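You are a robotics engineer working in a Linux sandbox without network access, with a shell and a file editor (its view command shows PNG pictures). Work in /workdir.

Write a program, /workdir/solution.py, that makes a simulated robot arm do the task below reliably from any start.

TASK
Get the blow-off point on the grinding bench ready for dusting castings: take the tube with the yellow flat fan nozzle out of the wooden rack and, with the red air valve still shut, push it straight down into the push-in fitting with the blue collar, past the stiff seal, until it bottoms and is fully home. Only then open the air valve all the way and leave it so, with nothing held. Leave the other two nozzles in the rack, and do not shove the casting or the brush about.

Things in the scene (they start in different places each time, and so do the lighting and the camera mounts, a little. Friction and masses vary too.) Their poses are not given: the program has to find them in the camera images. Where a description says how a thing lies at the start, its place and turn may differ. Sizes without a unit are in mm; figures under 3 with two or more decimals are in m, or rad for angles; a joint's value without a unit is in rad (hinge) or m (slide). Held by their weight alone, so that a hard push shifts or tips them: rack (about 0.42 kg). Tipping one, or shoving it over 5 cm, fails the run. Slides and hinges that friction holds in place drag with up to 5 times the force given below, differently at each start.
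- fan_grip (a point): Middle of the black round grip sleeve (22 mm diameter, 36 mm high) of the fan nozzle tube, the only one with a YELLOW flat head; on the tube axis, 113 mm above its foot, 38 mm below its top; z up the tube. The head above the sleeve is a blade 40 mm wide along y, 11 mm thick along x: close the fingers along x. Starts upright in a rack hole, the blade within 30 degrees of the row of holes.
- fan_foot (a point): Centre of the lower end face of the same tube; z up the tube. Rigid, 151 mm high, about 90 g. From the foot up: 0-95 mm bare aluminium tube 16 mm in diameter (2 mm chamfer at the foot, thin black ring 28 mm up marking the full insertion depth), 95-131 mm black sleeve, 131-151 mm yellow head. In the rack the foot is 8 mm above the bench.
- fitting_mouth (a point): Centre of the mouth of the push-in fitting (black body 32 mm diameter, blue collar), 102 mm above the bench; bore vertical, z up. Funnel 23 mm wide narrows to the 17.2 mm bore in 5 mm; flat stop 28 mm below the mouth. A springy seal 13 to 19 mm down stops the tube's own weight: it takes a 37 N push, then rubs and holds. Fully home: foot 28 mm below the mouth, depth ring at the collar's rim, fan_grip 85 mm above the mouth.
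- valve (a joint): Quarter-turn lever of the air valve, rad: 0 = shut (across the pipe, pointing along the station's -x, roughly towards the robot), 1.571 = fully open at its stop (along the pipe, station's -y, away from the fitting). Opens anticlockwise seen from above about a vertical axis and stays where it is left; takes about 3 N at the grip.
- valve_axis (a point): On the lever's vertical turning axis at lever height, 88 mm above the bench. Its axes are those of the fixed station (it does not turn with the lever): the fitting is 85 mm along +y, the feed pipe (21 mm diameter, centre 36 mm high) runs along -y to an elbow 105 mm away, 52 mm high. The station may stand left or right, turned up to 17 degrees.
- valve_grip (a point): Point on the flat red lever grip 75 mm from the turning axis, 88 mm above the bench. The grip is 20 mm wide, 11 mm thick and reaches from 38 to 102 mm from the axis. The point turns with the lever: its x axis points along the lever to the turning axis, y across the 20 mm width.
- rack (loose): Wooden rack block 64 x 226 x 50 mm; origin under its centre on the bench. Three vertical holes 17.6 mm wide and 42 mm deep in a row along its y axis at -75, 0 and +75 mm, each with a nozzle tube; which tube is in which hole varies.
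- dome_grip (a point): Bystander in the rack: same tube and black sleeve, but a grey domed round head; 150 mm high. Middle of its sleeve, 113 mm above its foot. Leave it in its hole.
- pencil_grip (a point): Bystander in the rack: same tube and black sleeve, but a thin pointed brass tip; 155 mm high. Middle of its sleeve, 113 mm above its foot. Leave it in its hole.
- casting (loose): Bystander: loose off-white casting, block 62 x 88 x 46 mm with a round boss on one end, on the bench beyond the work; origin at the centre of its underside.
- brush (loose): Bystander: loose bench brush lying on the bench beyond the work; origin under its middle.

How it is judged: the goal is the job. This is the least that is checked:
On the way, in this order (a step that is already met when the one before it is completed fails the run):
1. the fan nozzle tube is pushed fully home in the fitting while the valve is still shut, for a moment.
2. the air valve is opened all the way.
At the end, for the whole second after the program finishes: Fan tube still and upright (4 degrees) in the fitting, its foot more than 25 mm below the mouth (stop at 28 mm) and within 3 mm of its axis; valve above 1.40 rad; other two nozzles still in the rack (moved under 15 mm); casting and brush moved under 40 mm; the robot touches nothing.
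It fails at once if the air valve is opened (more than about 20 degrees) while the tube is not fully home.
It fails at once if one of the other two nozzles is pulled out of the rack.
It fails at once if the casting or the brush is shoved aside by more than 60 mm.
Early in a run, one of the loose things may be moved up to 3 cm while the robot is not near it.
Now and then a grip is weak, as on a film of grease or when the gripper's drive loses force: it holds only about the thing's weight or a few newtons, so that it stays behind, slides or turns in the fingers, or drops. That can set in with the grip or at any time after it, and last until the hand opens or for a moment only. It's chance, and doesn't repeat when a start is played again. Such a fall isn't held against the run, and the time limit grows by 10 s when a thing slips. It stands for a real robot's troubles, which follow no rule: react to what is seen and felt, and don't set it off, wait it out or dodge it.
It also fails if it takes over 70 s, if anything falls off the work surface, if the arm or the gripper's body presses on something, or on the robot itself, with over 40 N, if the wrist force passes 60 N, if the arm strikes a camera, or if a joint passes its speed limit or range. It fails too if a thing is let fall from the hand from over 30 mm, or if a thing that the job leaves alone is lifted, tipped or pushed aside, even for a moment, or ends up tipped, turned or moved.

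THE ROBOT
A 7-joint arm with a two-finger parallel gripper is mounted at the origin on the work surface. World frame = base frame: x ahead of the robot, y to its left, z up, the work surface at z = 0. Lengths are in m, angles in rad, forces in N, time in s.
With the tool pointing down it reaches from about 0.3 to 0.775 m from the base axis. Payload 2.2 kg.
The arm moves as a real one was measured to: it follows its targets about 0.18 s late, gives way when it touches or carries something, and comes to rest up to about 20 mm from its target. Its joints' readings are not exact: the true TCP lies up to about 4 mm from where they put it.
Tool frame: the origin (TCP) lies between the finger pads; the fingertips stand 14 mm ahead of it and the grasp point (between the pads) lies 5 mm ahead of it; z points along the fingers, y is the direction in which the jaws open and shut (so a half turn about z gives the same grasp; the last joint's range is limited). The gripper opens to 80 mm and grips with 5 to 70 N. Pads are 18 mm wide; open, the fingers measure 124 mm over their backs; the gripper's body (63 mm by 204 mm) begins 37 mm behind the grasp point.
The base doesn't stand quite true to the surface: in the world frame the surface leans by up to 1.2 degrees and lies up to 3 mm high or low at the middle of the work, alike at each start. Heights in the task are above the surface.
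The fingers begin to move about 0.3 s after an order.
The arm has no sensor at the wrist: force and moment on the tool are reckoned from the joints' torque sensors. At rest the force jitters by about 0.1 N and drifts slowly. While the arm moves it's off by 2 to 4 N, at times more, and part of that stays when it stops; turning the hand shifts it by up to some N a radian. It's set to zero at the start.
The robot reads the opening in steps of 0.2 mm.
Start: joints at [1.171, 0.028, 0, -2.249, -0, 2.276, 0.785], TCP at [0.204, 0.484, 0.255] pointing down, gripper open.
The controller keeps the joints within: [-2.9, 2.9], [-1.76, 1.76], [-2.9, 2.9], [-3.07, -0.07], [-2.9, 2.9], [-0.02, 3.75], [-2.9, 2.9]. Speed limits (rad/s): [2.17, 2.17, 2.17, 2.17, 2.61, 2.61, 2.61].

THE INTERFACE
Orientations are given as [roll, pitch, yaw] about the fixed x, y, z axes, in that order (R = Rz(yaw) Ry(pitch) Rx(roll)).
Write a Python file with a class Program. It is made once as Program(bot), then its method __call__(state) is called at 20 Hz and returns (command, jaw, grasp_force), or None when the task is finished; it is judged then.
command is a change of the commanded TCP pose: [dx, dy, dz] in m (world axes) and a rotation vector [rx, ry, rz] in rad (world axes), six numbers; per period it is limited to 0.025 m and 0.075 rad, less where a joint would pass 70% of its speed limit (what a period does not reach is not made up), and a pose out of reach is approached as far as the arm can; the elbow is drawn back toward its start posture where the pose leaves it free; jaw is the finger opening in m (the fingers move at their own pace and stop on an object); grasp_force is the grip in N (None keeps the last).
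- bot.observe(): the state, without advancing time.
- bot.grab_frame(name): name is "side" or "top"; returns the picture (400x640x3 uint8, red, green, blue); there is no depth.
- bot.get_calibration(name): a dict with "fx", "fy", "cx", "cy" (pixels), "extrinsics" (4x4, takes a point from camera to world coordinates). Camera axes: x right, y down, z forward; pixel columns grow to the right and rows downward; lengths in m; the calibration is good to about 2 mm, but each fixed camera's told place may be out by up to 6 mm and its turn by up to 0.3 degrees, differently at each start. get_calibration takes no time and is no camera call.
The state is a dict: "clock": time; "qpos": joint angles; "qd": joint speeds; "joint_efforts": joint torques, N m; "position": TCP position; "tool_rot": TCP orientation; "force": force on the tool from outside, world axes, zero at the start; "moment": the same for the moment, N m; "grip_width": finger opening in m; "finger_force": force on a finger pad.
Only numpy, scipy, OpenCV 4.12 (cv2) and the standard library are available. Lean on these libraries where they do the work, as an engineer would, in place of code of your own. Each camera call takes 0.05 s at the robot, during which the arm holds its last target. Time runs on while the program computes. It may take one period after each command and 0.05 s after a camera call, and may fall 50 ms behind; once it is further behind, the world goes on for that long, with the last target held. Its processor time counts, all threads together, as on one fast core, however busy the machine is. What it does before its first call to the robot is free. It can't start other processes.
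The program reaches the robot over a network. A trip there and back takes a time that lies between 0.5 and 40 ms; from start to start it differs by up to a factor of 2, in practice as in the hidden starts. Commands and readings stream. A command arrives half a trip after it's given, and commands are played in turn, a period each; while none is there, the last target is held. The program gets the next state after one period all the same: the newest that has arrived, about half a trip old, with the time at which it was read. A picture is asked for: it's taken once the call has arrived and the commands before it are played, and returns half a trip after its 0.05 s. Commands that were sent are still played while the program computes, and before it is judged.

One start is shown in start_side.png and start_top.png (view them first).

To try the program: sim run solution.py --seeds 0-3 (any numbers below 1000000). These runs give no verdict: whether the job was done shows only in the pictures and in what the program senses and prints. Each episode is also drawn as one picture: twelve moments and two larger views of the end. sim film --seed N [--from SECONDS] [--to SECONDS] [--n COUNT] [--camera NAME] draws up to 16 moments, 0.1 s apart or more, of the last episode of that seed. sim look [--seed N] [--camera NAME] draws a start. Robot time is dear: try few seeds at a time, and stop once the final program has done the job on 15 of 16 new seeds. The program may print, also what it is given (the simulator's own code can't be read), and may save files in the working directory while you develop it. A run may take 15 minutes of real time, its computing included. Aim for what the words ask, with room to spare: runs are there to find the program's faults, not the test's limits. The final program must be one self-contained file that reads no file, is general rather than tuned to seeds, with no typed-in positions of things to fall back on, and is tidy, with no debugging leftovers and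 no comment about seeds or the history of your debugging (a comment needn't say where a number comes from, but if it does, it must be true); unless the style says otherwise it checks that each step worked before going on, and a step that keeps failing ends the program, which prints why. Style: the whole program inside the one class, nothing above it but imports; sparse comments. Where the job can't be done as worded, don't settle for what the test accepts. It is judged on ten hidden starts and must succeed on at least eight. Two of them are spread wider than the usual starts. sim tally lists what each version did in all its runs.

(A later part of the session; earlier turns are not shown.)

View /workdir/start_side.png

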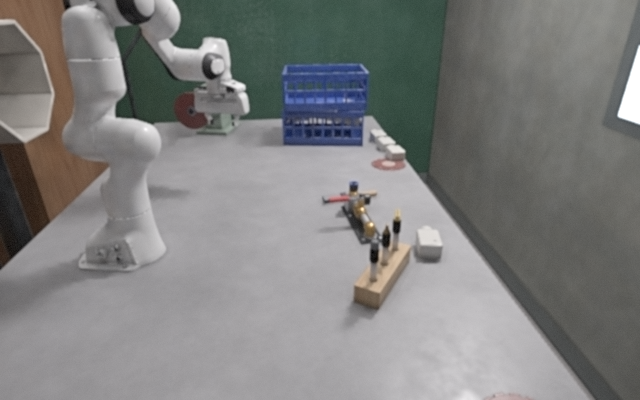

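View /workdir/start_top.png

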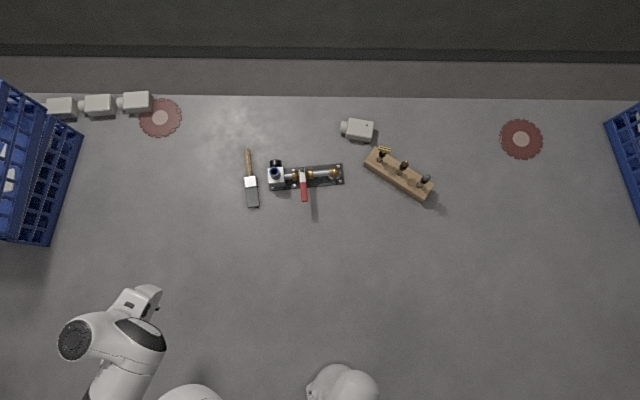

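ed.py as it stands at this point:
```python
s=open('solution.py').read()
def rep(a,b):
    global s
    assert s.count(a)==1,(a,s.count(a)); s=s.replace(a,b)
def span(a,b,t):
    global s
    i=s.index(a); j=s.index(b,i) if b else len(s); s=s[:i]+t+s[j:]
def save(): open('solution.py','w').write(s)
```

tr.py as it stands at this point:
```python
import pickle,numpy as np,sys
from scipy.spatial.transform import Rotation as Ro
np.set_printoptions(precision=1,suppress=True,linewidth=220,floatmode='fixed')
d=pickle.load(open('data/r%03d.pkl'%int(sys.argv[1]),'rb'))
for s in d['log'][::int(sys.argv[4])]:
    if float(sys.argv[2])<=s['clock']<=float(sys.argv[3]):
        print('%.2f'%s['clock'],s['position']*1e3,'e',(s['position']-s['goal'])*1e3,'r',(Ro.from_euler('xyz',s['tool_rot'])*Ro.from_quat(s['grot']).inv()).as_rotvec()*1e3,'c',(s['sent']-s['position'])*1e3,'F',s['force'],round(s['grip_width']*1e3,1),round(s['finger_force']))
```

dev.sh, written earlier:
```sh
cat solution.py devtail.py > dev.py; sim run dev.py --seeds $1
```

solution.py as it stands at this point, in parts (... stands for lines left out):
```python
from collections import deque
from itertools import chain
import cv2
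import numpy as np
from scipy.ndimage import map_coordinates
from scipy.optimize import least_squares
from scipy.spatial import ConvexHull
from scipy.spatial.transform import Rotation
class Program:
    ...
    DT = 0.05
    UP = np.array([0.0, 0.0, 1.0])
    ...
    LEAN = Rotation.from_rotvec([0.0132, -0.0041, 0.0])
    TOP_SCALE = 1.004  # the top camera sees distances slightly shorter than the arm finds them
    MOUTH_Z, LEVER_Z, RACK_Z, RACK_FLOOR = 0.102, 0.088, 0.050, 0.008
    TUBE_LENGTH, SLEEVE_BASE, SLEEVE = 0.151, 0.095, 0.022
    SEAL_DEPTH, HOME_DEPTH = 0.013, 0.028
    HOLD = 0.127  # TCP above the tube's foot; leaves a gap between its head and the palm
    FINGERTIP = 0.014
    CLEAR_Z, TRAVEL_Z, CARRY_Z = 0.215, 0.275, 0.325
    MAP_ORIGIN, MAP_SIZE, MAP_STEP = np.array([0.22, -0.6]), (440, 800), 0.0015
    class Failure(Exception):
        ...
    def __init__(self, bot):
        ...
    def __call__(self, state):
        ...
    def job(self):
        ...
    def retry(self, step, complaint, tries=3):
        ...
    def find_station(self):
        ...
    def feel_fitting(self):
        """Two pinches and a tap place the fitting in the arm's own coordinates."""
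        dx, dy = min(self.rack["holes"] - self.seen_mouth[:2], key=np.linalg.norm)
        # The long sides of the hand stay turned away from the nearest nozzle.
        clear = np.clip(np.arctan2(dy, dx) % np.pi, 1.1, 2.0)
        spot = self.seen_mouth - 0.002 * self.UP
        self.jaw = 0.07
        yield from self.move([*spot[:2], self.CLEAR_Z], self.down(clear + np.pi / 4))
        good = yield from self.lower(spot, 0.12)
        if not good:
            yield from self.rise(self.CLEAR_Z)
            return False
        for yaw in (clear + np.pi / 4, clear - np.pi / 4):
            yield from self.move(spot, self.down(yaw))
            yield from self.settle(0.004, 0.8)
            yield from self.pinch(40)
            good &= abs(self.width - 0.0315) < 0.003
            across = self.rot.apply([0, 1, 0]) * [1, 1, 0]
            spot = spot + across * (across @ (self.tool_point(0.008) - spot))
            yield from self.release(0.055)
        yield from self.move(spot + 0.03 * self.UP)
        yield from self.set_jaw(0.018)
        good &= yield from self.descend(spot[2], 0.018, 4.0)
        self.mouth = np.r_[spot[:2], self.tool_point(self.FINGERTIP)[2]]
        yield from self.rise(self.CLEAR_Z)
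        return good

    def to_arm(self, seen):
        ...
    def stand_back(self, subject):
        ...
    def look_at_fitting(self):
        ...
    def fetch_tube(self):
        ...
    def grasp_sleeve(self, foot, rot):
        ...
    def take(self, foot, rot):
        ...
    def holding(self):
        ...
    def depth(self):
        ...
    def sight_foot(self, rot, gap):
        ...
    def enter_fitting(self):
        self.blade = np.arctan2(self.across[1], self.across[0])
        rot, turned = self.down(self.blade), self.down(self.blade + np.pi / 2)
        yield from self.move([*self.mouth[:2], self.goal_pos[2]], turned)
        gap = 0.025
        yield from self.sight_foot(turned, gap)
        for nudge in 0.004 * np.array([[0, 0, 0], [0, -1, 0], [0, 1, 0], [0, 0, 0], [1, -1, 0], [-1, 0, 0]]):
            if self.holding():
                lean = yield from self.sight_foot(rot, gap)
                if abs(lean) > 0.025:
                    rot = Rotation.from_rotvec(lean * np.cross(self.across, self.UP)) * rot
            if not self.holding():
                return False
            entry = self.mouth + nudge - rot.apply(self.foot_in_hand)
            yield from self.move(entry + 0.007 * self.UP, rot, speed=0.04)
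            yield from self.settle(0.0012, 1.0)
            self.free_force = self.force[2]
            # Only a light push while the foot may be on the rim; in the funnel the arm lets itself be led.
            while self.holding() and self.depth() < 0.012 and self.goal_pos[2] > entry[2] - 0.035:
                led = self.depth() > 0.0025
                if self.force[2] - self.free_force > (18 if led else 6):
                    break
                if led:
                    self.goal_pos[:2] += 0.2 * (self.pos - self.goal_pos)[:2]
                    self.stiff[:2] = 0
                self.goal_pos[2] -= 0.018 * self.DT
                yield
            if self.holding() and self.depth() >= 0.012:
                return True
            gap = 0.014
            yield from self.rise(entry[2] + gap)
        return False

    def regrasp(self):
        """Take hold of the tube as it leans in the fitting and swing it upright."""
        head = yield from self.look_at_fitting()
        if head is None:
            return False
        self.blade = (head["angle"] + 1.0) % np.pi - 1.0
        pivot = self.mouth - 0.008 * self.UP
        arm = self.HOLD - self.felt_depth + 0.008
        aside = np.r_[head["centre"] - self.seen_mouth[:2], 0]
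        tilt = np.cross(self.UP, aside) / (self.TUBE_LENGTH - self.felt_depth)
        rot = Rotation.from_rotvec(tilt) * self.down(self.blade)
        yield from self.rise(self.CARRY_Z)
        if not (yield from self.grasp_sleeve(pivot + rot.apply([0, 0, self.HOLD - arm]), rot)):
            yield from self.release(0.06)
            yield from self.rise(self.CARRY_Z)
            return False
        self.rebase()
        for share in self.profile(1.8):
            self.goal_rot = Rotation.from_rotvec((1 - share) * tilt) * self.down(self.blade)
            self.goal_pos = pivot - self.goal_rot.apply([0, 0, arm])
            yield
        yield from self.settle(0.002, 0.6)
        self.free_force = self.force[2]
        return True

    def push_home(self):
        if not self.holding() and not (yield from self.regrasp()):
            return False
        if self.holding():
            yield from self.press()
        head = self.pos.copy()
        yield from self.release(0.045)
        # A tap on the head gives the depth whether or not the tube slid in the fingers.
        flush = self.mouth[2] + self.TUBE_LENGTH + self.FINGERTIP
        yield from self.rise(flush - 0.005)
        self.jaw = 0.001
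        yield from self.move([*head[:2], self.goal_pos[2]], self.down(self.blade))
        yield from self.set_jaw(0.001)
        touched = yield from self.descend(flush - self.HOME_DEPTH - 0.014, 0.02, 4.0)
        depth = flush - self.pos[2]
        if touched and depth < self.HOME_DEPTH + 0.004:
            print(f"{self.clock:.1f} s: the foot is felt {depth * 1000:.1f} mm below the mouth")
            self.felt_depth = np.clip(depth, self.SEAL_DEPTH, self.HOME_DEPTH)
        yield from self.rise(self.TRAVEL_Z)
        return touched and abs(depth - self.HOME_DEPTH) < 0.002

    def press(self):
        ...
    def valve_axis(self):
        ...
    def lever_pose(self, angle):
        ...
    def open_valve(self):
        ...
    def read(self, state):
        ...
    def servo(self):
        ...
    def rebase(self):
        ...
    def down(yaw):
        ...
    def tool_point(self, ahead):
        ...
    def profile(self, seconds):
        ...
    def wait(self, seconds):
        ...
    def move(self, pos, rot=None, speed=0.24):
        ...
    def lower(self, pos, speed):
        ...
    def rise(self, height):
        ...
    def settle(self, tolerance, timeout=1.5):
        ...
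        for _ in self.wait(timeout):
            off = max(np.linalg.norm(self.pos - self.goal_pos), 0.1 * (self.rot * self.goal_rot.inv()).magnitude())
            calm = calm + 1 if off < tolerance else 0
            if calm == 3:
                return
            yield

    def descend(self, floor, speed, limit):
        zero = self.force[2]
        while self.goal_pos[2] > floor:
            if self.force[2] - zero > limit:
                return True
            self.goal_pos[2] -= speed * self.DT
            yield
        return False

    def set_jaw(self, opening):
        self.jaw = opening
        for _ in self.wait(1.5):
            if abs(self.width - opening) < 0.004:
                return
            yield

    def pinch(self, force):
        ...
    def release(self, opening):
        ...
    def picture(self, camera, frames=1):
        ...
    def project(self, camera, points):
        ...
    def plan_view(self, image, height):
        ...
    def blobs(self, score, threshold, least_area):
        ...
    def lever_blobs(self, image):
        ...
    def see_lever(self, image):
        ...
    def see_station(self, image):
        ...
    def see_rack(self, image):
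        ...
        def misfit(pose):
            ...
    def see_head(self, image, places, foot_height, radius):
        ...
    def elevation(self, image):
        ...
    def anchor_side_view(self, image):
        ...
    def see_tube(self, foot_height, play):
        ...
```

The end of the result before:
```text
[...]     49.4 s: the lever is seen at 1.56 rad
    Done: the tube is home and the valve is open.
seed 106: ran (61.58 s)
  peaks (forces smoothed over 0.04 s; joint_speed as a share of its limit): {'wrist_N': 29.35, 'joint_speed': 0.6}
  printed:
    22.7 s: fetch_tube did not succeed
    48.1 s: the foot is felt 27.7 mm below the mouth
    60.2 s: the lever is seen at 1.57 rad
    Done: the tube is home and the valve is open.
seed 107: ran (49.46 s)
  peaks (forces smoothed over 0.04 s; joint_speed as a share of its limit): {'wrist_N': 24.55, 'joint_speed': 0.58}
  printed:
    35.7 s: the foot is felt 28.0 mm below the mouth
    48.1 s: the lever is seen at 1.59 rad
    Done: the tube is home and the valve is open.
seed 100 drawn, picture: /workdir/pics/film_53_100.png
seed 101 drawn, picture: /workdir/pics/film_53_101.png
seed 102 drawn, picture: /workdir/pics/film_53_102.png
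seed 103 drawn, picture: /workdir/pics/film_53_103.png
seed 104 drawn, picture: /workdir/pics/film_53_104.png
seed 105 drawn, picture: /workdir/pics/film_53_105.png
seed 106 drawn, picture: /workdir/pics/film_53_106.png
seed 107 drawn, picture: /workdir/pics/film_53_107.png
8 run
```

```bash
cd /workdir; a=$(sim film --seed 103 --from 27 --to 54 --n 16 --camera side|awk '{print $2}'); b=$(sim film --seed 106 --from 19 --to 24 --n 8 --camera side|awk '{print $2}'); cp $a a.png; cp $b b.png; sim tally | tail -4
```

View /workdir/a.png

View /workdir/b.png

```text
version 13, dev.py: 1 runs, on seeds 21; peak wrist force 26 N, highest fall 0 mm, largest shift of a thing to be left alone 0 mm
version 14, dev.py: 1 runs, on seeds 22; peak wrist force 7 N, highest fall 0 mm, largest shift of a thing to be left alone 0 mm
version 15, dev.py: 2 runs, on seeds 22-23; peak wrist force 29 N, highest fall 0 mm, largest shift of a thing to be left alone 0 mm
version 16, solution.py as it stands: 8 runs, on seeds 100-107; peak wrist force 52 N, highest fall 0 mm, largest shift of a thing to be left alone 1 mm
```

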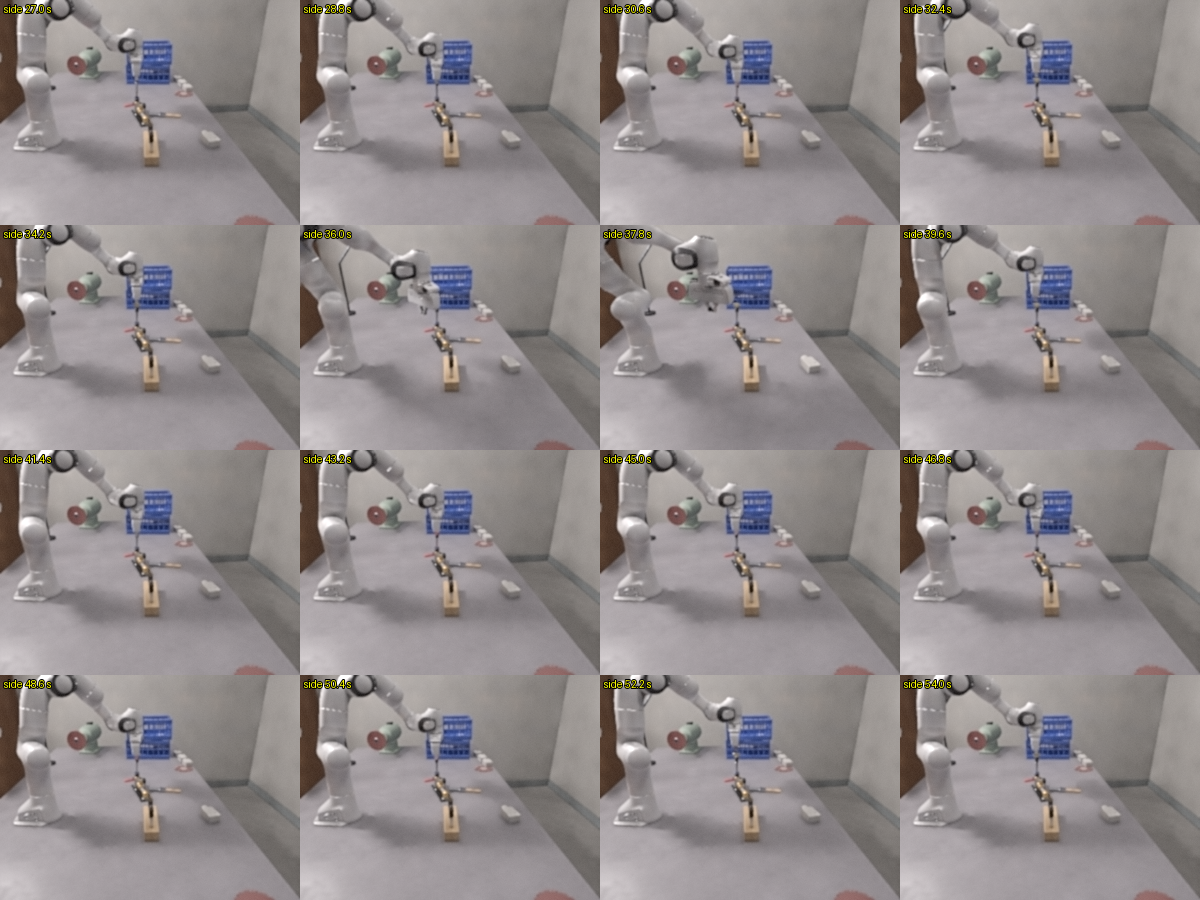

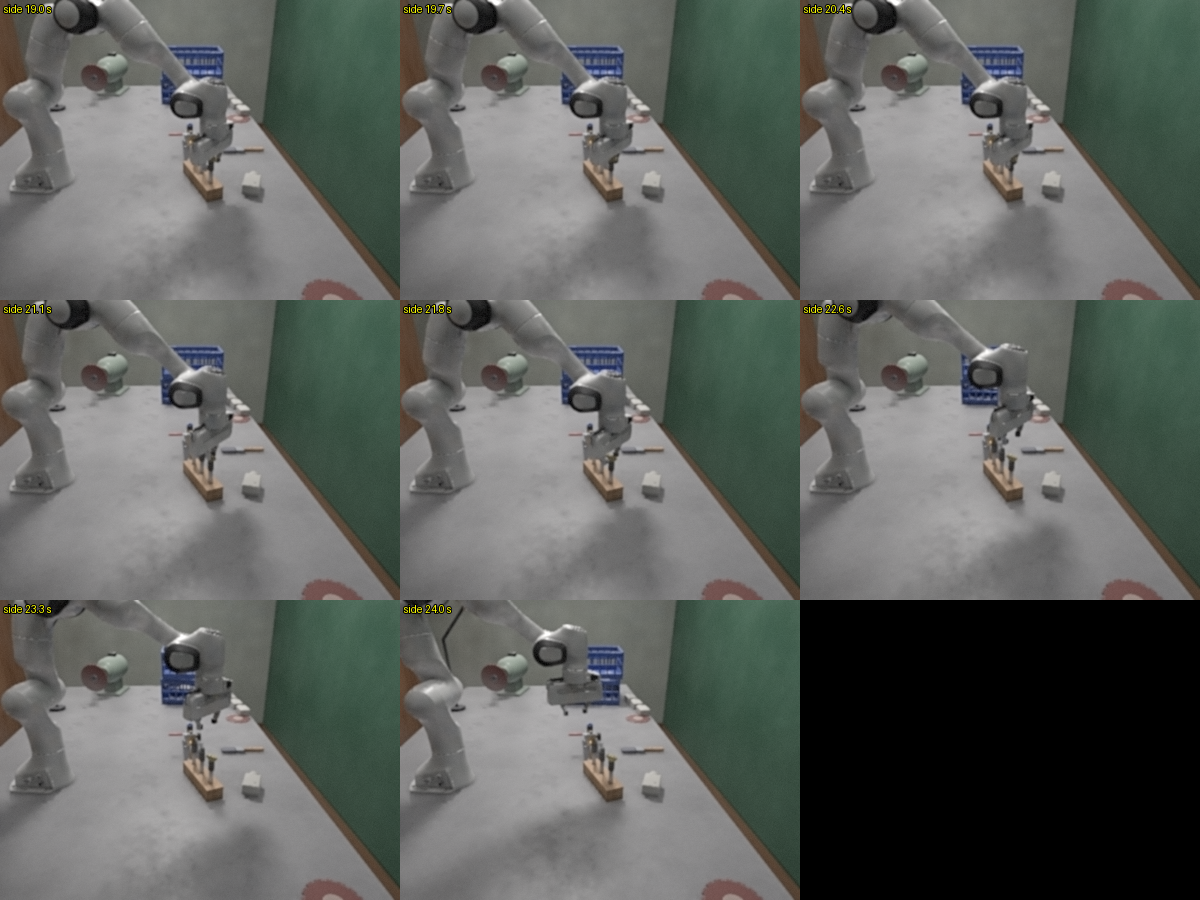

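```bash
cd /workdir; cat > edit12.py <<'E'
from ed import *
span("    def descend","    def set_jaw",'''    def tap(self, floor):
        """Creep down until the fingertips stall on something; force alone drifts too much to tell."""
        zero, heights = self.force[2], deque(maxlen=4)
        for _ in self.wait((self.goal_pos[2] - floor) / 0.02 + 0.8):
            heights.append(self.pos[2])
            if self.force[2] - zero > 9 and np.ptp(heights) < 0.0004:
                return True
            self.goal_pos[2] = max(floor, self.goal_pos[2] - 0.02 * self.DT)
            yield
        return False

''')
rep("self.descend(spot[2], 0.018, 4.0)","self.tap(spot[2] - 0.002)")
rep("self.descend(flush - self.HOME_DEPTH - 0.014, 0.02, 4.0)","self.tap(flush - self.HOME_DEPTH - 0.014)")
rep("else 48)","else 45)")
save()
E
python3 edit12.py; sh dev.sh 103; f=$(ls -t data | head -1 | tr -dc 0-9); python3 tr.py $f 32.3 35.5 2 | cut -c1-28,85-
```

```text
seed 103: ran (50.73 s)
  peaks (forces smoothed over 0.04 s; joint_speed as a share of its limit): {'wrist_N': 24.47, 'joint_speed': 0.53}
  printed:
    data/r3014.pkl
    38.1 s: the foot is felt 28.0 mm below the mouth
    49.4 s: the lever is seen at 1.57 rad
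    Done: the tube is home and the valve is open.
seed 103 drawn, picture: /workdir/pics/film_54_103.png
1 run
32.32 [480.4 313.1 217.1] e ] F [-0.6  0.2  3.2] 20.9 70
32.42 [480.5 313.1 217.0] e ] F [-0.9 -0.3  5.0] 20.9 70
32.52 [480.6 313.2 216.8] e ] F [-0.9 -0.9  6.9] 20.9 70
32.62 [480.8 313.3 216.6] e ] F [-1.2 -1.7  8.7] 20.9 70
32.72 [480.8 313.3 216.4] e ] F [-1.2 -1.9 10.2] 20.9 70
32.82 [480.8 313.3 216.2] e ] F [-1.0 -1.7 10.7] 20.9 70
32.92 [480.6 313.1 215.0] e ] F [-1.1 -1.0  8.4] 20.9 70
33.02 [479.8 312.6 209.3] e ] F [-0.7  0.1  6.6] 20.9 70
33.12 [480.9 313.6 204.4] e ] F [-0.6 -2.7 15.2] 20.9 70
33.22 [481.0 313.5 204.4] e ] F [-2.0 -2.3 13.4] 20.9 70
33.32 [480.9 313.5 204.4] e ] F [-2.1 -2.0 15.3] 20.9 70
33.42 [480.9 313.4 204.3] e ] F [-2.1 -1.8 16.8] 20.9 70
33.52 [480.9 313.5 204.2] e ] F [-2.2 -2.5 19.3] 20.9 70
33.62 [481.0 313.5 204.2] e ] F [-2.4 -2.7 21.2] 20.9 70
33.72 [481.0 313.5 204.1] e ] F [-2.5 -3.1 23.4] 20.9 70
33.82 [481.0 313.5 204.1] e ] F [-2.5 -3.0 24.9] 20.9 70
33.92 [481.2 313.6 204.1] e 6.9] F [-2.6 -3.8 24.4] 20.9 70
34.02 [481.4 313.6 204.2] e 2.9] F [-3.1 -3.7 22.8] 20.9 70
34.12 [481.4 313.6 204.4] e 1.4] F [-2.9 -3.1 15.6] 20.9 70
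34.22 [481.5 313.6 204.6] e ] F [-3.0 -3.0  9.3] 20.9 70
34.32 [481.5 313.7 204.8] e ] F [-2.8 -2.5  5.4] 20.9 70
34.42 [481.4 313.6 204.8] e ] F [-2.6 -2.3  5.3] 20.9 70
34.52 [481.1 313.4 204.8] e  [-2.0 -1.2  3.9] 20.9 70
34.62 [480.9 313.3 204.9] e  [-1.0 -1.2  1.6] 22.5 0
34.72 [480.1 312.8 203.9] e  [-1.5 -1.4  0.9] 30.9 0
34.82 [479.8 312.6 203.0] e  [-1.5 -1.8  0.8] 40.6 0
34.92 [479.8 312.6 202.9] e  [-1.5 -1.8  0.7] 44.5 0
35.02 [480.0 312.7 203.1] e 1.5 -1.9  0.3] 44.9 0
35.12 [480.1 312.8 203.2] e ] F [-1.5 -2.0  0.2] 44.9 0
35.22 [480.8 313.2 205.6] e ] F [-1.9 -2.3 -1.6] 44.9 0
35.32 [481.4 313.7 213.8] e ] F [-2.4 -3.5 -2.2] 44.9 0
35.42 [481.6 313.8 227.6] e ] F [-1.0 -2.7 -3.3] 44.9 0
```

```bash
cd /workdir; python3 -c "
import pickle,numpy as np
np.set_printoptions(precision=1,suppress=True)
d=pickle.load(open('data/r3014.pkl','rb'));print(d['mouth']*1e3,[(n,round(d['log'][min(i,len(d['log'])-1)]['clock'],1)) for n,i,_ in d['frames']])
for s in d['log'][::3]:
    if 26<s['clock']<32.4 or 35.5<s['clock']<38.3: print(round(s['clock'],2),s['position']*1e3,s['goal']*1e3,s['force'])
"
cat > t9.py <<'E'
import cv2,numpy as np,pickle,sys
np.set_printoptions(precision=1, suppress=True)
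from solution import Program
out=[]
for k in sys.argv[1:]:
    d=pickle.load(open('data/r%s.pkl'%k,'rb'))
    class B:
        def observe(s): return st
        def get_calibration(s,n): return d['cal'][n]
        def grab_frame(s,n): return im
    st=d['log'][0]; p=Program(B()); p.mouth=d['mouth']; F=[f for f in d['frames'] if f[0]=='side']
    for j in range(0,len(F)-1,2):
        im=F[j][2]*.5+F[j+1][2]*.5; st=d['log'][F[j][1]+1]
        if j==0: p.anchor_side_view(p.picture('side')); print(k,p.side_shift*1e3)
        else:
            r=p.see_tube(.017 if j<6 else .006,.018); print('  ',r and ((r[0]-p.tool_point(.127))*1e3,round(r[1],2)))
        v=p.elevation(p.picture('side')); v[40,40]=(255,0,0); out.append(cv2.resize(v[::-1,:,::-1]*1.6,None,fx=2,fy=2))
cv2.imwrite('z.png',np.hstack(out).clip(0,255).astype(np.uint8))
E
python3 t9.py 3014 8004 1537
```

View /workdir/z.png

```text
[480.4 320.8  99.8] [('top', 0.1), ('top', 0.1), ('side', 0.1), ('side', 0.1), ('top', 13.0), ('top', 13.0), ('side', 24.1), ('side', 24.1), ('side', 26.1), ('side', 26.1), ('side', 29.4), ('side', 29.4), ('top', 49.4)]
26.25 [479.7 316.2 258.1] [480.3 320.  250. ] [-2.5  0.  -1.8]
26.4 [479.5 316.2 258. ] [479.6 320.  242.9] [-2.5 -0.  -1.4]
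26.55 [476.5 315.7 254.8] [478.9 320.  235.7] [-1.6 -1.5 -0.1]
26.7 [472.9 315.1 247.1] [478.7 320.  233.9] [-2.7 -0.7 -1.2]
26.85 [474.4 316.9 239.5] [478.7 320.  233.9] [-3.5 -2.6 -1.6]
27.0 [474.9 317.1 235.6] [478.7 320.  233.9] [-3.6 -1.4 -1.8]
27.15 [476.4 317.7 237.2] [478.7 320.  233.9] [-4.  -1.3 -2.9]
27.3 [478.9 318.6 240.2] [478.7 320.  233.9] [-3.4 -1.7 -3.6]
27.45 [478.6 317.7 240.1] [478.7 320.  233.9] [-3.  -0.9 -3.4]
27.6 [477.6 316.6 239.4] [478.7 320.  232.1] [-2.9 -0.7 -3.9]
27.75 [477.6 316.6 239.4] [478.7 320.  229.4] [-2.9 -0.8 -3.8]
27.9 [477.6 316.6 239.4] [478.7 320.  226.7] [-2.8 -0.7 -3.6]
28.05 [477.3 316.4 237.2] [478.7 320.  224. ] [-2.6 -0.8 -2.2]
28.2 [477.7 316.7 231.9] [478.7 319.7 226.8] [-3.8 -2.7  3.3]
28.35 [479.4 316.6 229.9] [478.7 319.7 236.9] [-2.8 -2.6 -1.9]
28.5 [479.6 316.7 230.9] [478.7 320.  240.9] [-2.6 -1.9 -2.9]
28.65 [480.  317.3 236.9] [478.7 320.  240.9] [-2.2 -3.  -3.5]
28.8 [477.4 316.2 244.2] [478.7 320.  240.9] [-1.1 -3.7 -3. ]
28.95 [475.6 315.3 250.8] [478.7 320.  240.9] [-1.5 -4.1 -2.5]
29.1 [475.9 315.5 251.3] [478.7 320.  240.9] [-1.5 -3.6 -2.2]
29.25 [475.5 315.3 248.1] [478.7 320.  240.9] [-1.5 -2.8  0.5]
29.52 [476.1 315.7 245.4] [479.4 318.6 238.4] [-3.2 -2.  -0.4]
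29.67 [477.2 316.2 246.6] [480.8 315.9 233.9] [-3.2 -1.8 -1.1]
29.82 [479.  315.3 245. ] [480.8 315.9 233.9] [-3.8 -1.5  0.1]
29.97 [480.7 314.2 239.8] [480.8 315.9 233.9] [-4.3 -1.6 -0.2]
30.12 [481.2 313.9 236.4] [480.8 315.9 233.9] [-3.8 -1.  -0.7]
30.27 [481.5 314.  236.7] [480.8 315.9 233.9] [-4.  -1.2 -1. ]
30.42 [481.9 314.  238.4] [480.8 315.9 233.9] [-4.1 -1.4 -2.6]
30.57 [482.3 314.1 240.8] [480.8 315.9 233.9] [-3.4 -1.9 -2.7]
30.72 [481.8 313.9 240.8] [480.8 315.9 233. ] [-2.8 -1.4 -3. ]
30.87 [480.1 312.8 238.6] [480.8 315.9 230.3] [-2.3 -1.2 -2.2]
31.02 [479.1 312.2 237.1] [480.8 315.9 227.6] [-2.  -1.  -2.2]
31.17 [478.8 312.1 236.3] [480.8 315.9 224.9] [-1.6 -0.7 -1.6]
31.32 [478.5 311.9 234.2] [480.8 315.9 222.2] [-1.7 -0.4 -1.1]
31.47 [477.7 311.4 230.6] [480.8 315.9 219.5] [-1.9 -0.4 -0.6]
31.62 [478.7 312.  227.5] [480.1 315.4 216.8] [-1.9 -0.6  0.2]
31.77 [479.4 312.4 225.2] [480.1 315.3 214.1] [-1.3  0.4  1.7]
31.92 [479.5 312.5 223.5] [480.2 315.4 211.4] [-0.9  0.3  1. ]
32.07 [479.8 312.7 219.3] [480.6 315.5 211.2] [-0.5  0.7  0.5]
32.22 [480.4 313.1 217.1] [480.6 315.5 205.8] [-0.5  0.4  2.6]
32.37 [480.4 313.1 217. ] [480.6 315.5 200.4] [-0.7  0.   4.1]
35.52 [480.8 313.4 243.2] [481.  315.5 259.8] [-2.9 -3.  -3.3]
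35.67 [478.3 311.8 260.7] [482.3 316.3 259.8] [-3.9 -1.9 -1.8]
35.82 [477.3 311.2 267.6] [482.3 316.3 259.8] [-2.4 -2.1 -1.9]
35.97 [478.6 311.7 269.4] [482.3 316.3 259.8] [-3.4 -2.1 -1.4]
36.12 [479.6 312.1 266. ] [482.3 316.3 259.8] [-3.4 -3.1 -0.4]
36.27 [480.5 312.4 262.5] [482.3 316.3 259.8] [-3.7 -2.8  0.3]
36.42 [482.  313.3 264.3] [482.3 316.3 256.8] [-3.8 -2.3 -0.6]
36.57 [483.  313.9 265.6] [482.3 316.3 253.8] [-4.2 -2.7 -2. ]
36.72 [482.7 313.7 264.9] [482.3 316.3 250.8] [-4.1 -2.3 -1.3]
36.87 [481.9 313.2 260.3] [482.3 316.3 247.8] [-3.9 -1.6 -0.1]
37.02 [481.4 312.8 253.8] [482.3 316.3 244.8] [-2.1 -1.8 -0.4]
37.17 [481.5 312.9 250.7] [482.3 316.3 241.8] [-2.1 -2.   0.5]
37.32 [481.8 313.1 250.6] [482.3 316.3 238.8] [-2.2 -1.9  0.7]
37.47 [481.8 313.  248.4] [482.3 316.3 235.8] [-2.7 -2.2  0.9]
37.62 [481.2 312.6 243. ] [482.3 316.3 232.8] [-4.7 -2.5 12.9]
37.77 [482.1 313.2 243.2] [482.3 316.3 229.8] [-3.  -1.6  3.1]
37.92 [482.1 313.2 243.1] [482.3 316.3 226.8] [-3.3 -1.7  6.7]
38.07 [482.7 313.6 242.9] [483.7 316.8 237.8] [-3.3 -1.8 10.4]
38.22 [483.5 314.1 243.3] [483.7 316.8 250.2] [-3.1 -1.6  3.3]
3014 [-12.    0.4  11.5]
   (array([-1. , -0.7,  2.1]), np.float64(0.0))
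   (array([1.7, 1.2, 0.3]), np.float64(0.0))
   (array([-1. ,  2.5, -0.6]), np.float64(0.02))
8004 [-4.   0.3  2.5]
   (array([-5.5,  1.8,  9.3]), np.float64(0.03))
   (array([-3. ,  6.5, -0.5]), np.float64(0.0))
1537 [-7.  -0.   3.5]
   (array([-7.8,  2.8,  1.9]), np.float64(0.06))
   (array([-7.1,  8.1, -2.9]), np.float64(0.05))
```

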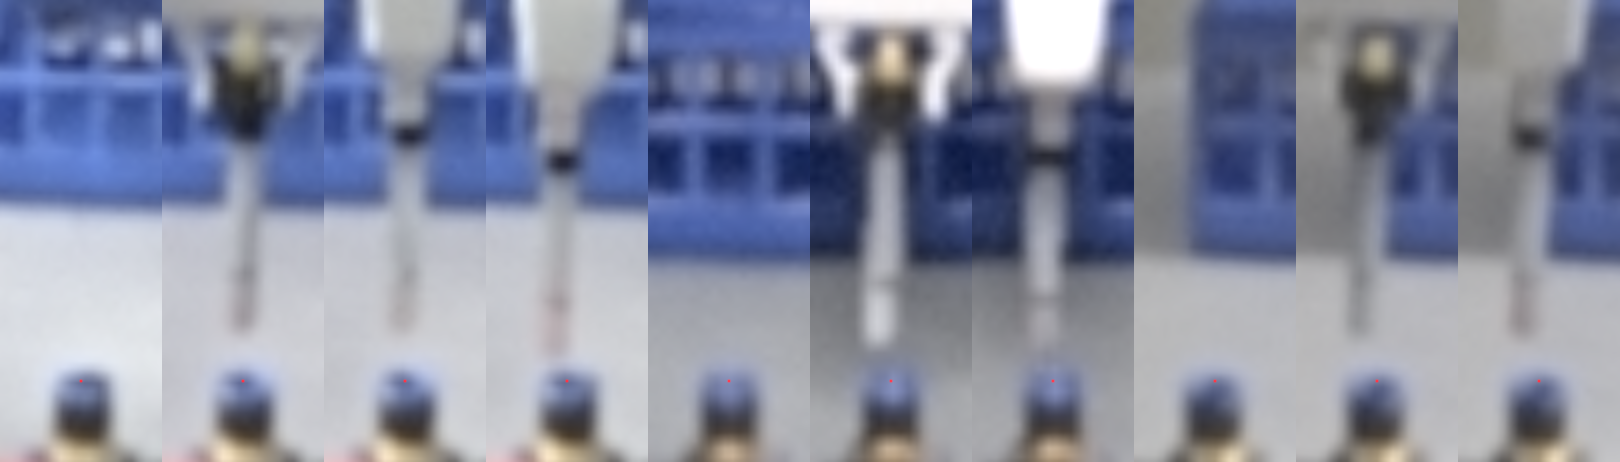

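```bash
cd /workdir; cat > edit13.py <<'E'
from ed import *
span("            self.free_force = self.force[2]\n            # Only a light","            gap = 0.014",'''            if (yield from self.feel_into_bore(entry[2] - 0.035)):
                return True
''')
rep("    def regrasp(self):",'''    def feel_into_bore(self, floor):
        """Push only lightly while the foot may be on the rim; in the funnel, let the arm be led."""
        self.free_force, depths = self.force[2], deque(maxlen=4)
        while self.holding() and self.goal_pos[2] > floor:
            depths.append(self.depth())
            if depths[-1] > self.SEAL_DEPTH - 0.001:
                return True
            led = depths[-1] > 0.0025
            if self.force[2] - self.free_force > (18 if led else 7) and np.ptp(depths) < 0.0005:
                break
            if led:
                self.goal_pos[:2] += 0.2 * (self.pos - self.goal_pos)[:2]
                self.stiff[:2] = 0
            self.goal_pos[2] -= 0.018 * self.DT
            yield
        return False

    def regrasp(self):''')
save()
E
python3 edit13.py; python3 -m py_compile solution.py && sim run solution.py --seeds 200-207
```

```text
seed 200: ran (63.33 s)
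  peaks (forces smoothed over 0.04 s; joint_speed as a share of its limit): {'wrist_N': 28.61, 'joint_speed': 0.58}
  printed:
    24.5 s: fetch_tube did not succeed
    49.7 s: the foot is felt 28.0 mm below the mouth
    62.0 s: the lever is seen at 1.56 rad
    Done: the tube is home and the valve is open.
seed 201: ran (60.28 s)
  peaks (forces smoothed over 0.04 s; joint_speed as a share of its limit): {'wrist_N': 28.64, 'joint_speed': 0.54}
  printed:
    22.9 s: fetch_tube did not succeed
    47.0 s: the foot is felt 28.1 mm below the mouth
    58.9 s: the lever is seen at 1.59 rad
    Done: the tube is home and the valve is open.
seed 202: ran (49.44 s)
  peaks (forces smoothed over 0.04 s; joint_speed as a share of its limit): {'wrist_N': 27.68, 'joint_speed': 0.54}
  printed:
    36.0 s: the foot is felt 28.1 mm below the mouth
    48.1 s: the lever is seen at 1.61 rad
    Done: the tube is home and the valve is open.
seed 203: ran (47.74 s)
  peaks (forces smoothed over 0.04 s; joint_speed as a share of its limit): {'wrist_N': 27.41, 'joint_speed': 0.55}
  printed:
    34.6 s: the foot is felt 28.2 mm below the mouth
    46.4 s: the lever is seen at 1.59 rad
    Done: the tube is home and the valve is open.
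seed 204: ran (50.41 s)
  peaks (forces smoothed over 0.04 s; joint_speed as a share of its limit): {'wrist_N': 24.32, 'joint_speed': 0.56}
  printed:
    37.0 s: the foot is felt 28.0 mm below the mouth
    49.0 s: the lever is seen at 1.58 rad
    Done: the tube is home and the valve is open.
seed 205: ran (50.02 s)
  peaks (forces smoothed over 0.04 s; joint_speed as a share of its limit): {'wrist_N': 26.92, 'joint_speed': 0.61}
  printed:
    36.3 s: the foot is felt 28.1 mm below the mouth
    48.6 s: the lever is seen at 1.58 rad
    Done: the tube is home and the valve is open.
seed 206: ran (50.66 s)
  peaks (forces smoothed over 0.04 s; joint_speed as a share of its limit): {'wrist_N': 27.95, 'joint_speed': 0.57}
  printed:
    37.0 s: the foot is felt 27.9 mm below the mouth
    49.3 s: the lever is seen at 1.58 rad
    Done: the tube is home and the valve is open.
seed 207: ran (48.12 s)
  peaks (forces smoothed over 0.04 s; joint_speed as a share of its limit): {'wrist_N': 29.67, 'joint_speed': 0.52}
  printed:
    34.9 s: the foot is felt 28.2 mm below the mouth
    46.8 s: the lever is seen at 1.57 rad
    Done: the tube is home and the valve is open.
seed 200 drawn, picture: /workdir/pics/film_62_200.png
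seed 201 drawn, picture: /workdir/pics/film_62_201.png
seed 202 drawn, picture: /workdir/pics/film_62_202.png
seed 203 drawn, picture: /workdir/pics/film_62_203.png
seed 204 drawn, picture: /workdir/pics/film_62_204.png
seed 205 drawn, picture: /workdir/pics/film_62_205.png
seed 206 drawn, picture: /workdir/pics/film_62_206.png
seed 207 drawn, picture: /workdir/pics/film_62_207.png
8 run
```

```bash
cd /workdir; a=$(sim film --seed 200 --from 21 --to 24.5 --n 6 --camera side|awk '{print $2}'); b=$(sim film --seed 201 --from 19.5 --to 23 --n 6 --camera side|awk '{print $2}'); python3 -c "
import cv2,numpy as np;cv2.imwrite('a.png',np.vstack([cv2.imread('$a'),cv2.imread('$b')]))"; sim run solution.py --seeds 208-215; sim tally | tail -2
```

View /workdir/a.png

```text
seed 208: ran (50.39 s)
  peaks (forces smoothed over 0.04 s; joint_speed as a share of its limit): {'wrist_N': 28.47, 'joint_speed': 0.58}
  printed:
    36.8 s: the foot is felt 28.1 mm below the mouth
    49.0 s: the lever is seen at 1.56 rad
    Done: the tube is home and the valve is open.
seed 209: ran (48.71 s)
  peaks (forces smoothed over 0.04 s; joint_speed as a share of its limit): {'wrist_N': 26.59, 'joint_speed': 0.55}
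  printed:
    35.3 s: the foot is felt 28.2 mm below the mouth
    47.4 s: the lever is seen at 1.57 rad
    Done: the tube is home and the valve is open.
seed 210: ran (49.63 s)
  peaks (forces smoothed over 0.04 s; joint_speed as a share of its limit): {'wrist_N': 26.41, 'joint_speed': 0.59}
  printed:
    36.0 s: the foot is felt 28.1 mm below the mouth
    48.3 s: the lever is seen at 1.56 rad
    Done: the tube is home and the valve is open.
seed 211: ran (49.24 s)
  peaks (forces smoothed over 0.04 s; joint_speed as a share of its limit): {'wrist_N': 24.25, 'joint_speed': 0.54}
  printed:
    35.8 s: the foot is felt 28.0 mm below the mouth
    47.9 s: the lever is seen at 1.57 rad
    Done: the tube is home and the valve is open.
seed 212: ran (47.4 s)
  peaks (forces smoothed over 0.04 s; joint_speed as a share of its limit): {'wrist_N': 28.18, 'joint_speed': 0.52}
  printed:
    34.8 s: the foot is felt 28.0 mm below the mouth
    46.0 s: the lever is seen at 1.56 rad
    Done: the tube is home and the valve is open.
seed 213: ran (49.55 s)
  peaks (forces smoothed over 0.04 s; joint_speed as a share of its limit): {'wrist_N': 28.5, 'joint_speed': 0.61}
  printed:
    36.0 s: the foot is felt 28.0 mm below the mouth
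    48.2 s: the lever is seen at 1.56 rad
    Done: the tube is home and the valve is open.
seed 214: ran (48.63 s)
  peaks (forces smoothed over 0.04 s; joint_speed as a share of its limit): {'wrist_N': 27.4, 'joint_speed': 0.54}
  printed:
    35.9 s: the foot is felt 28.2 mm below the mouth
    47.3 s: the lever is seen at 1.57 rad
    Done: the tube is home and the valve is open.
seed 215: ran (61.78 s)
  peaks (forces smoothed over 0.04 s; joint_speed as a share of its limit): {'wrist_N': 26.44, 'joint_speed': 0.53}
  printed:
    48.5 s: the foot is felt 27.9 mm below the mouth
    60.4 s: the lever is seen at 1.58 rad
    Done: the tube is home and the valve is open.
seed 208 drawn, picture: /workdir/pics/film_70_208.png
seed 209 drawn, picture: /workdir/pics/film_70_209.png
seed 210 drawn, picture: /workdir/pics/film_70_210.png
seed 211 drawn, picture: /workdir/pics/film_70_211.png
seed 212 drawn, picture: /workdir/pics/film_70_212.png
seed 213 drawn, picture: /workdir/pics/film_70_213.png
seed 214 drawn, picture: /workdir/pics/film_70_214.png
seed 215 drawn, picture: /workdir/pics/film_70_215.png
8 run
version 17, dev.py: 1 runs, on seeds 103; peak wrist force 24 N, highest fall 0 mm, largest shift of a thing to be left alone 0 mm
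version 18, solution.py as it stands: 16 runs, on seeds 200-215; peak wrist force 30 N, highest fall 1 mm, largest shift of a thing to be left alone 3 mm
```

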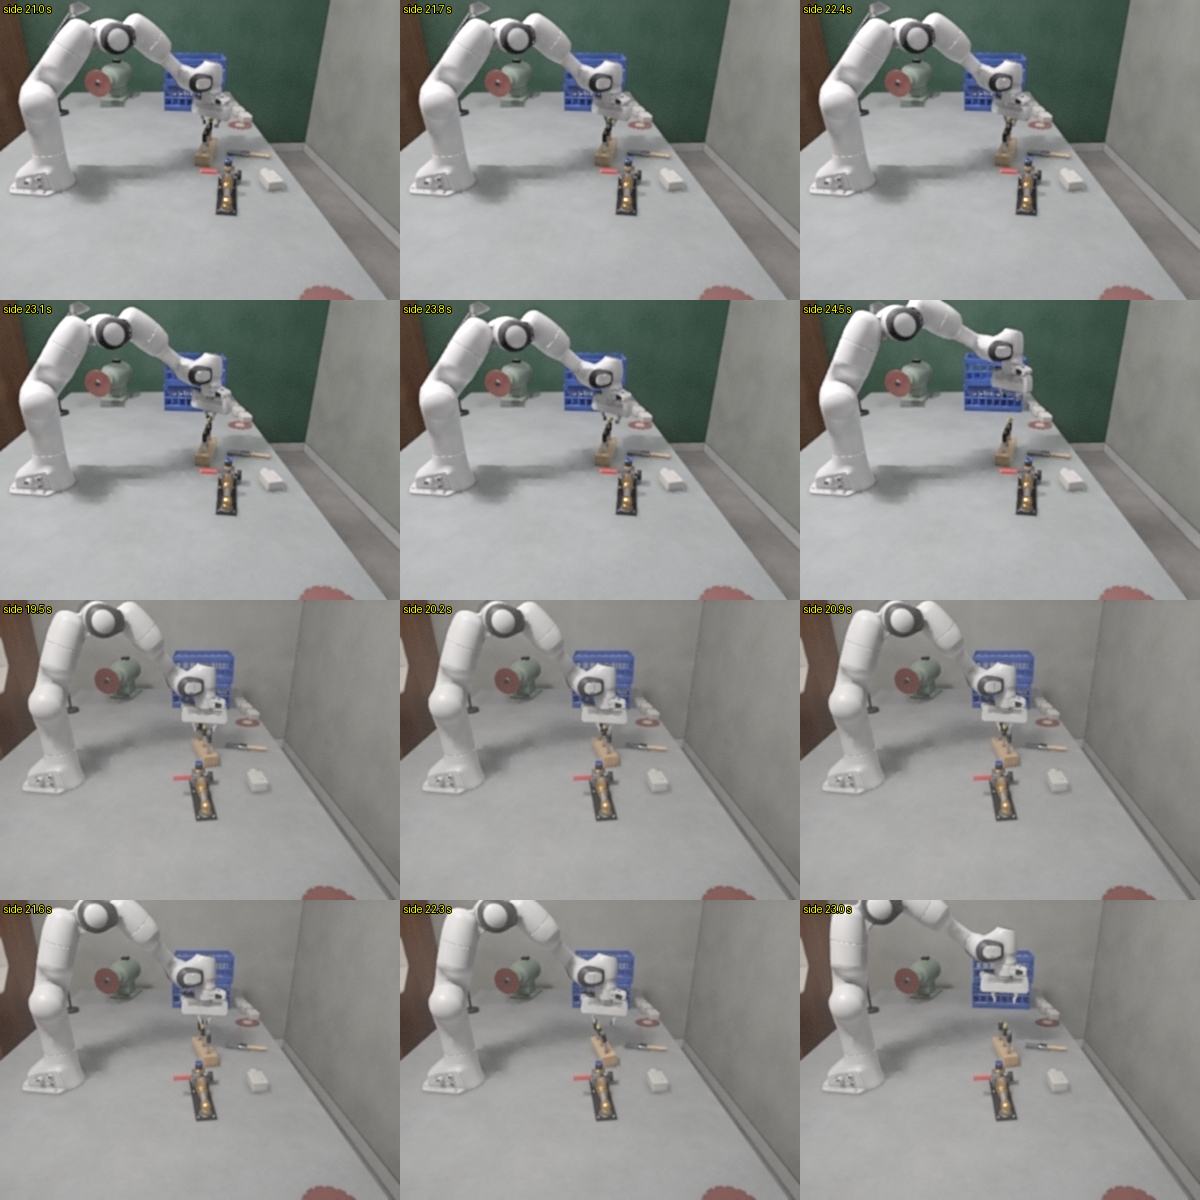

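```bash
cd /workdir; a=$(sim film --seed 215 --from 21 --to 45 --n 16 --camera side|awk '{print $2}'); python3 -c "
import cv2,numpy as np,glob
m=cv2.imread('$a');t=[cv2.resize(m[r*225+20:r*225+170,c*300+110:c*300+220],None,fx=2.2,fy=2.2,interpolation=cv2.INTER_CUBIC) for r in range(4) for c in range(4)]
cv2.imwrite('a.png',np.vstack([np.hstack(t[:8]),np.hstack(t[8:])]))
o=[]
for s in range(200,216):
    m=cv2.imread(glob.glob('pics/film_*_%d.png'%s)[0]);o.append(np.hstack([m[780:1000,150:460],m[800:1020,840:1020]]))
cv2.imwrite('z.png',np.vstack([np.hstack(o[i:i+4]) for i in range(0,16,4)]))"
mkdir -p scratch; mv edit*.py ed.py t?.py tr.py fr.py exp.py dev* arm.py grab.py sol_dbg.py data looks scratch/; awk 'length>120' solution.py; grep -n "print\|#" solution.py
```

View /workdir/z.png

View /workdir/a.png

```text
17:    # Lean of the bench under the base, measured by touch. All poses below are square to the bench.
19:    TOP_SCALE = 1.004  # the top camera sees distances slightly shorter than the arm finds them
23:    HOLD = 0.127  # TCP above the tube's foot; leaves a gap between its head and the palm
54:            print("Stopped:", reason)
58:    # Task
68:        print("Done: the tube is home and the valve is open.")
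74:            print(f"{self.clock:.1f} s: {step.__name__} did not succeed")
89:        # The long sides of the hand stay turned away from the nearest nozzle.
133:            # It may have slipped from the hand into the bore.
136:            print("The fan tube is seen standing neither in the rack nor in the fitting.")
166:                # The sleeve has left the pads with the foot still low in its hole.
174:        # Near full stretch the arm has to draw in a little as it rises.
189:            # It has slid down and hangs by the blade.
274:        # A tap on the head gives the depth whether or not the tube slid in the fingers.
283:            print(f"{self.clock:.1f} s: the foot is felt {depth * 1000:.1f} mm below the mouth")
297:            # Past the seal the push is kept low: a tube that has slid would bear on the palm.
330:            # Aim a little past the stop: the arm gives way there.
344:        print(f"{self.clock:.1f} s: the lever is seen at {angle:.2f} rad")
348:    # Motion
364:        # Lag along a fast move is no error to be trimmed out.
369:        # Gentler gains around the base axis, where the arm rings.
470:    # Vision
565:        yellow = g - b - self.rack["hue"] * (r - g)  # zero on both the bench and the wood
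602:        # Up the tube, brightness falls where the black sleeve begins.
619:        # Seen from above, the sleeve's near rim appears lower than its centre.
mv: cannot stat 'tr.py': No such file or directory
```

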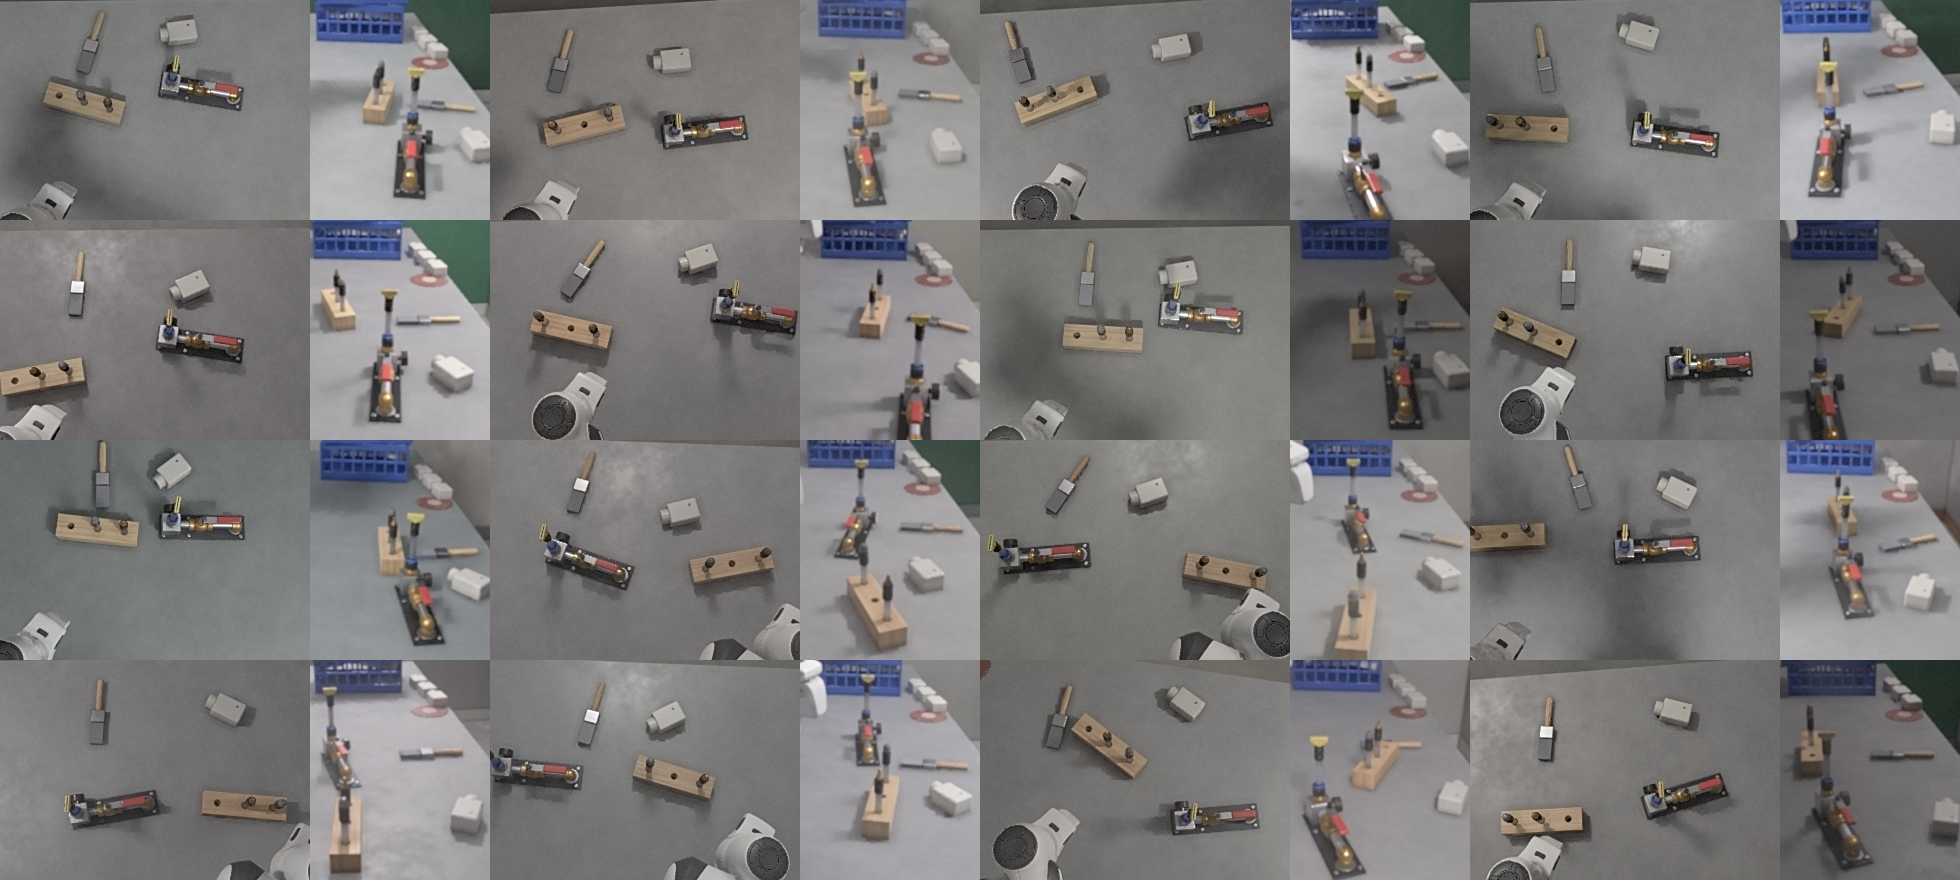

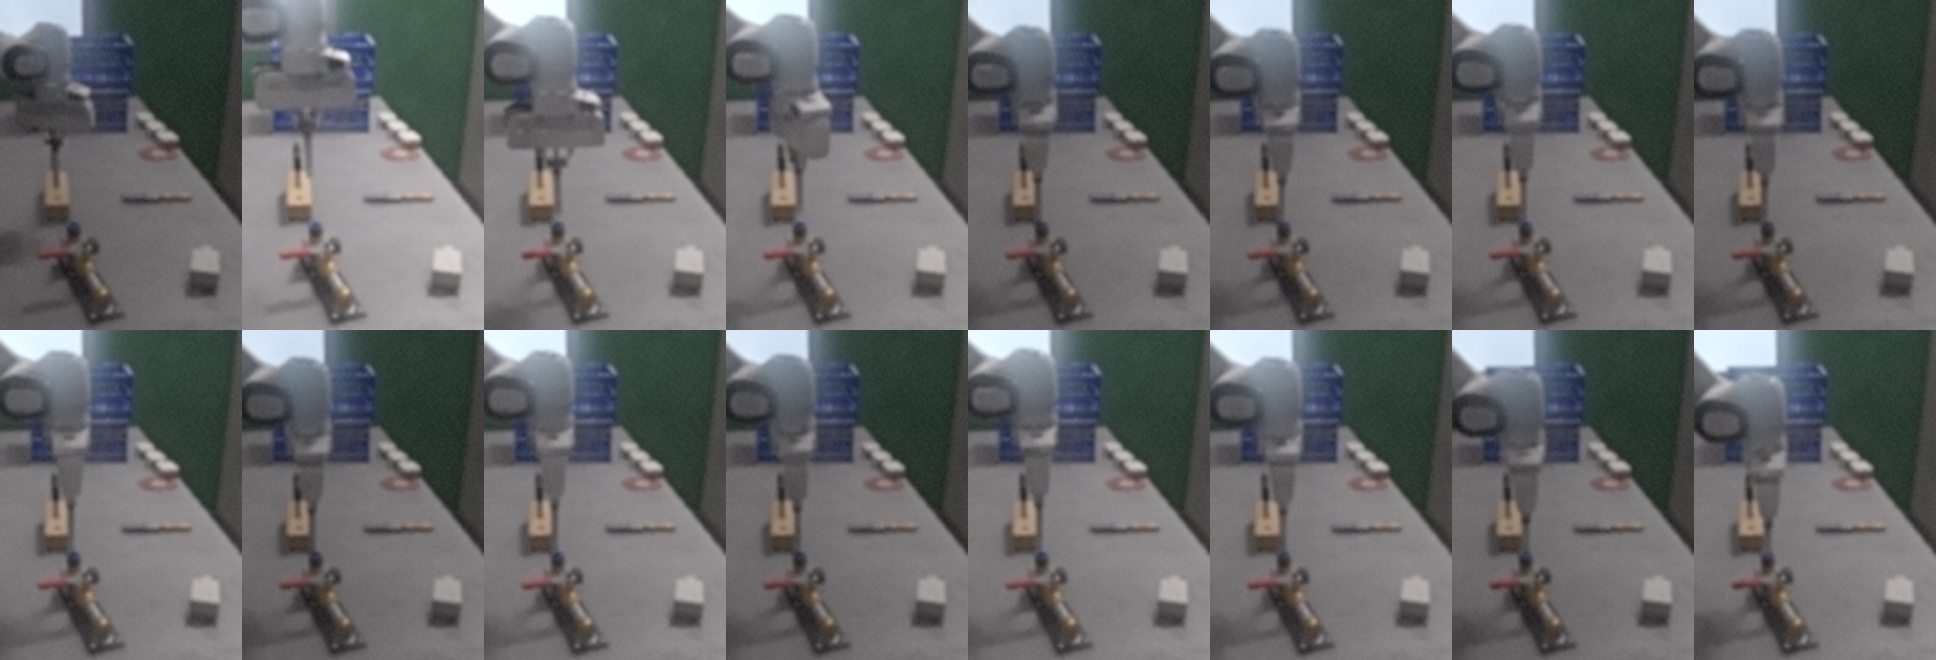

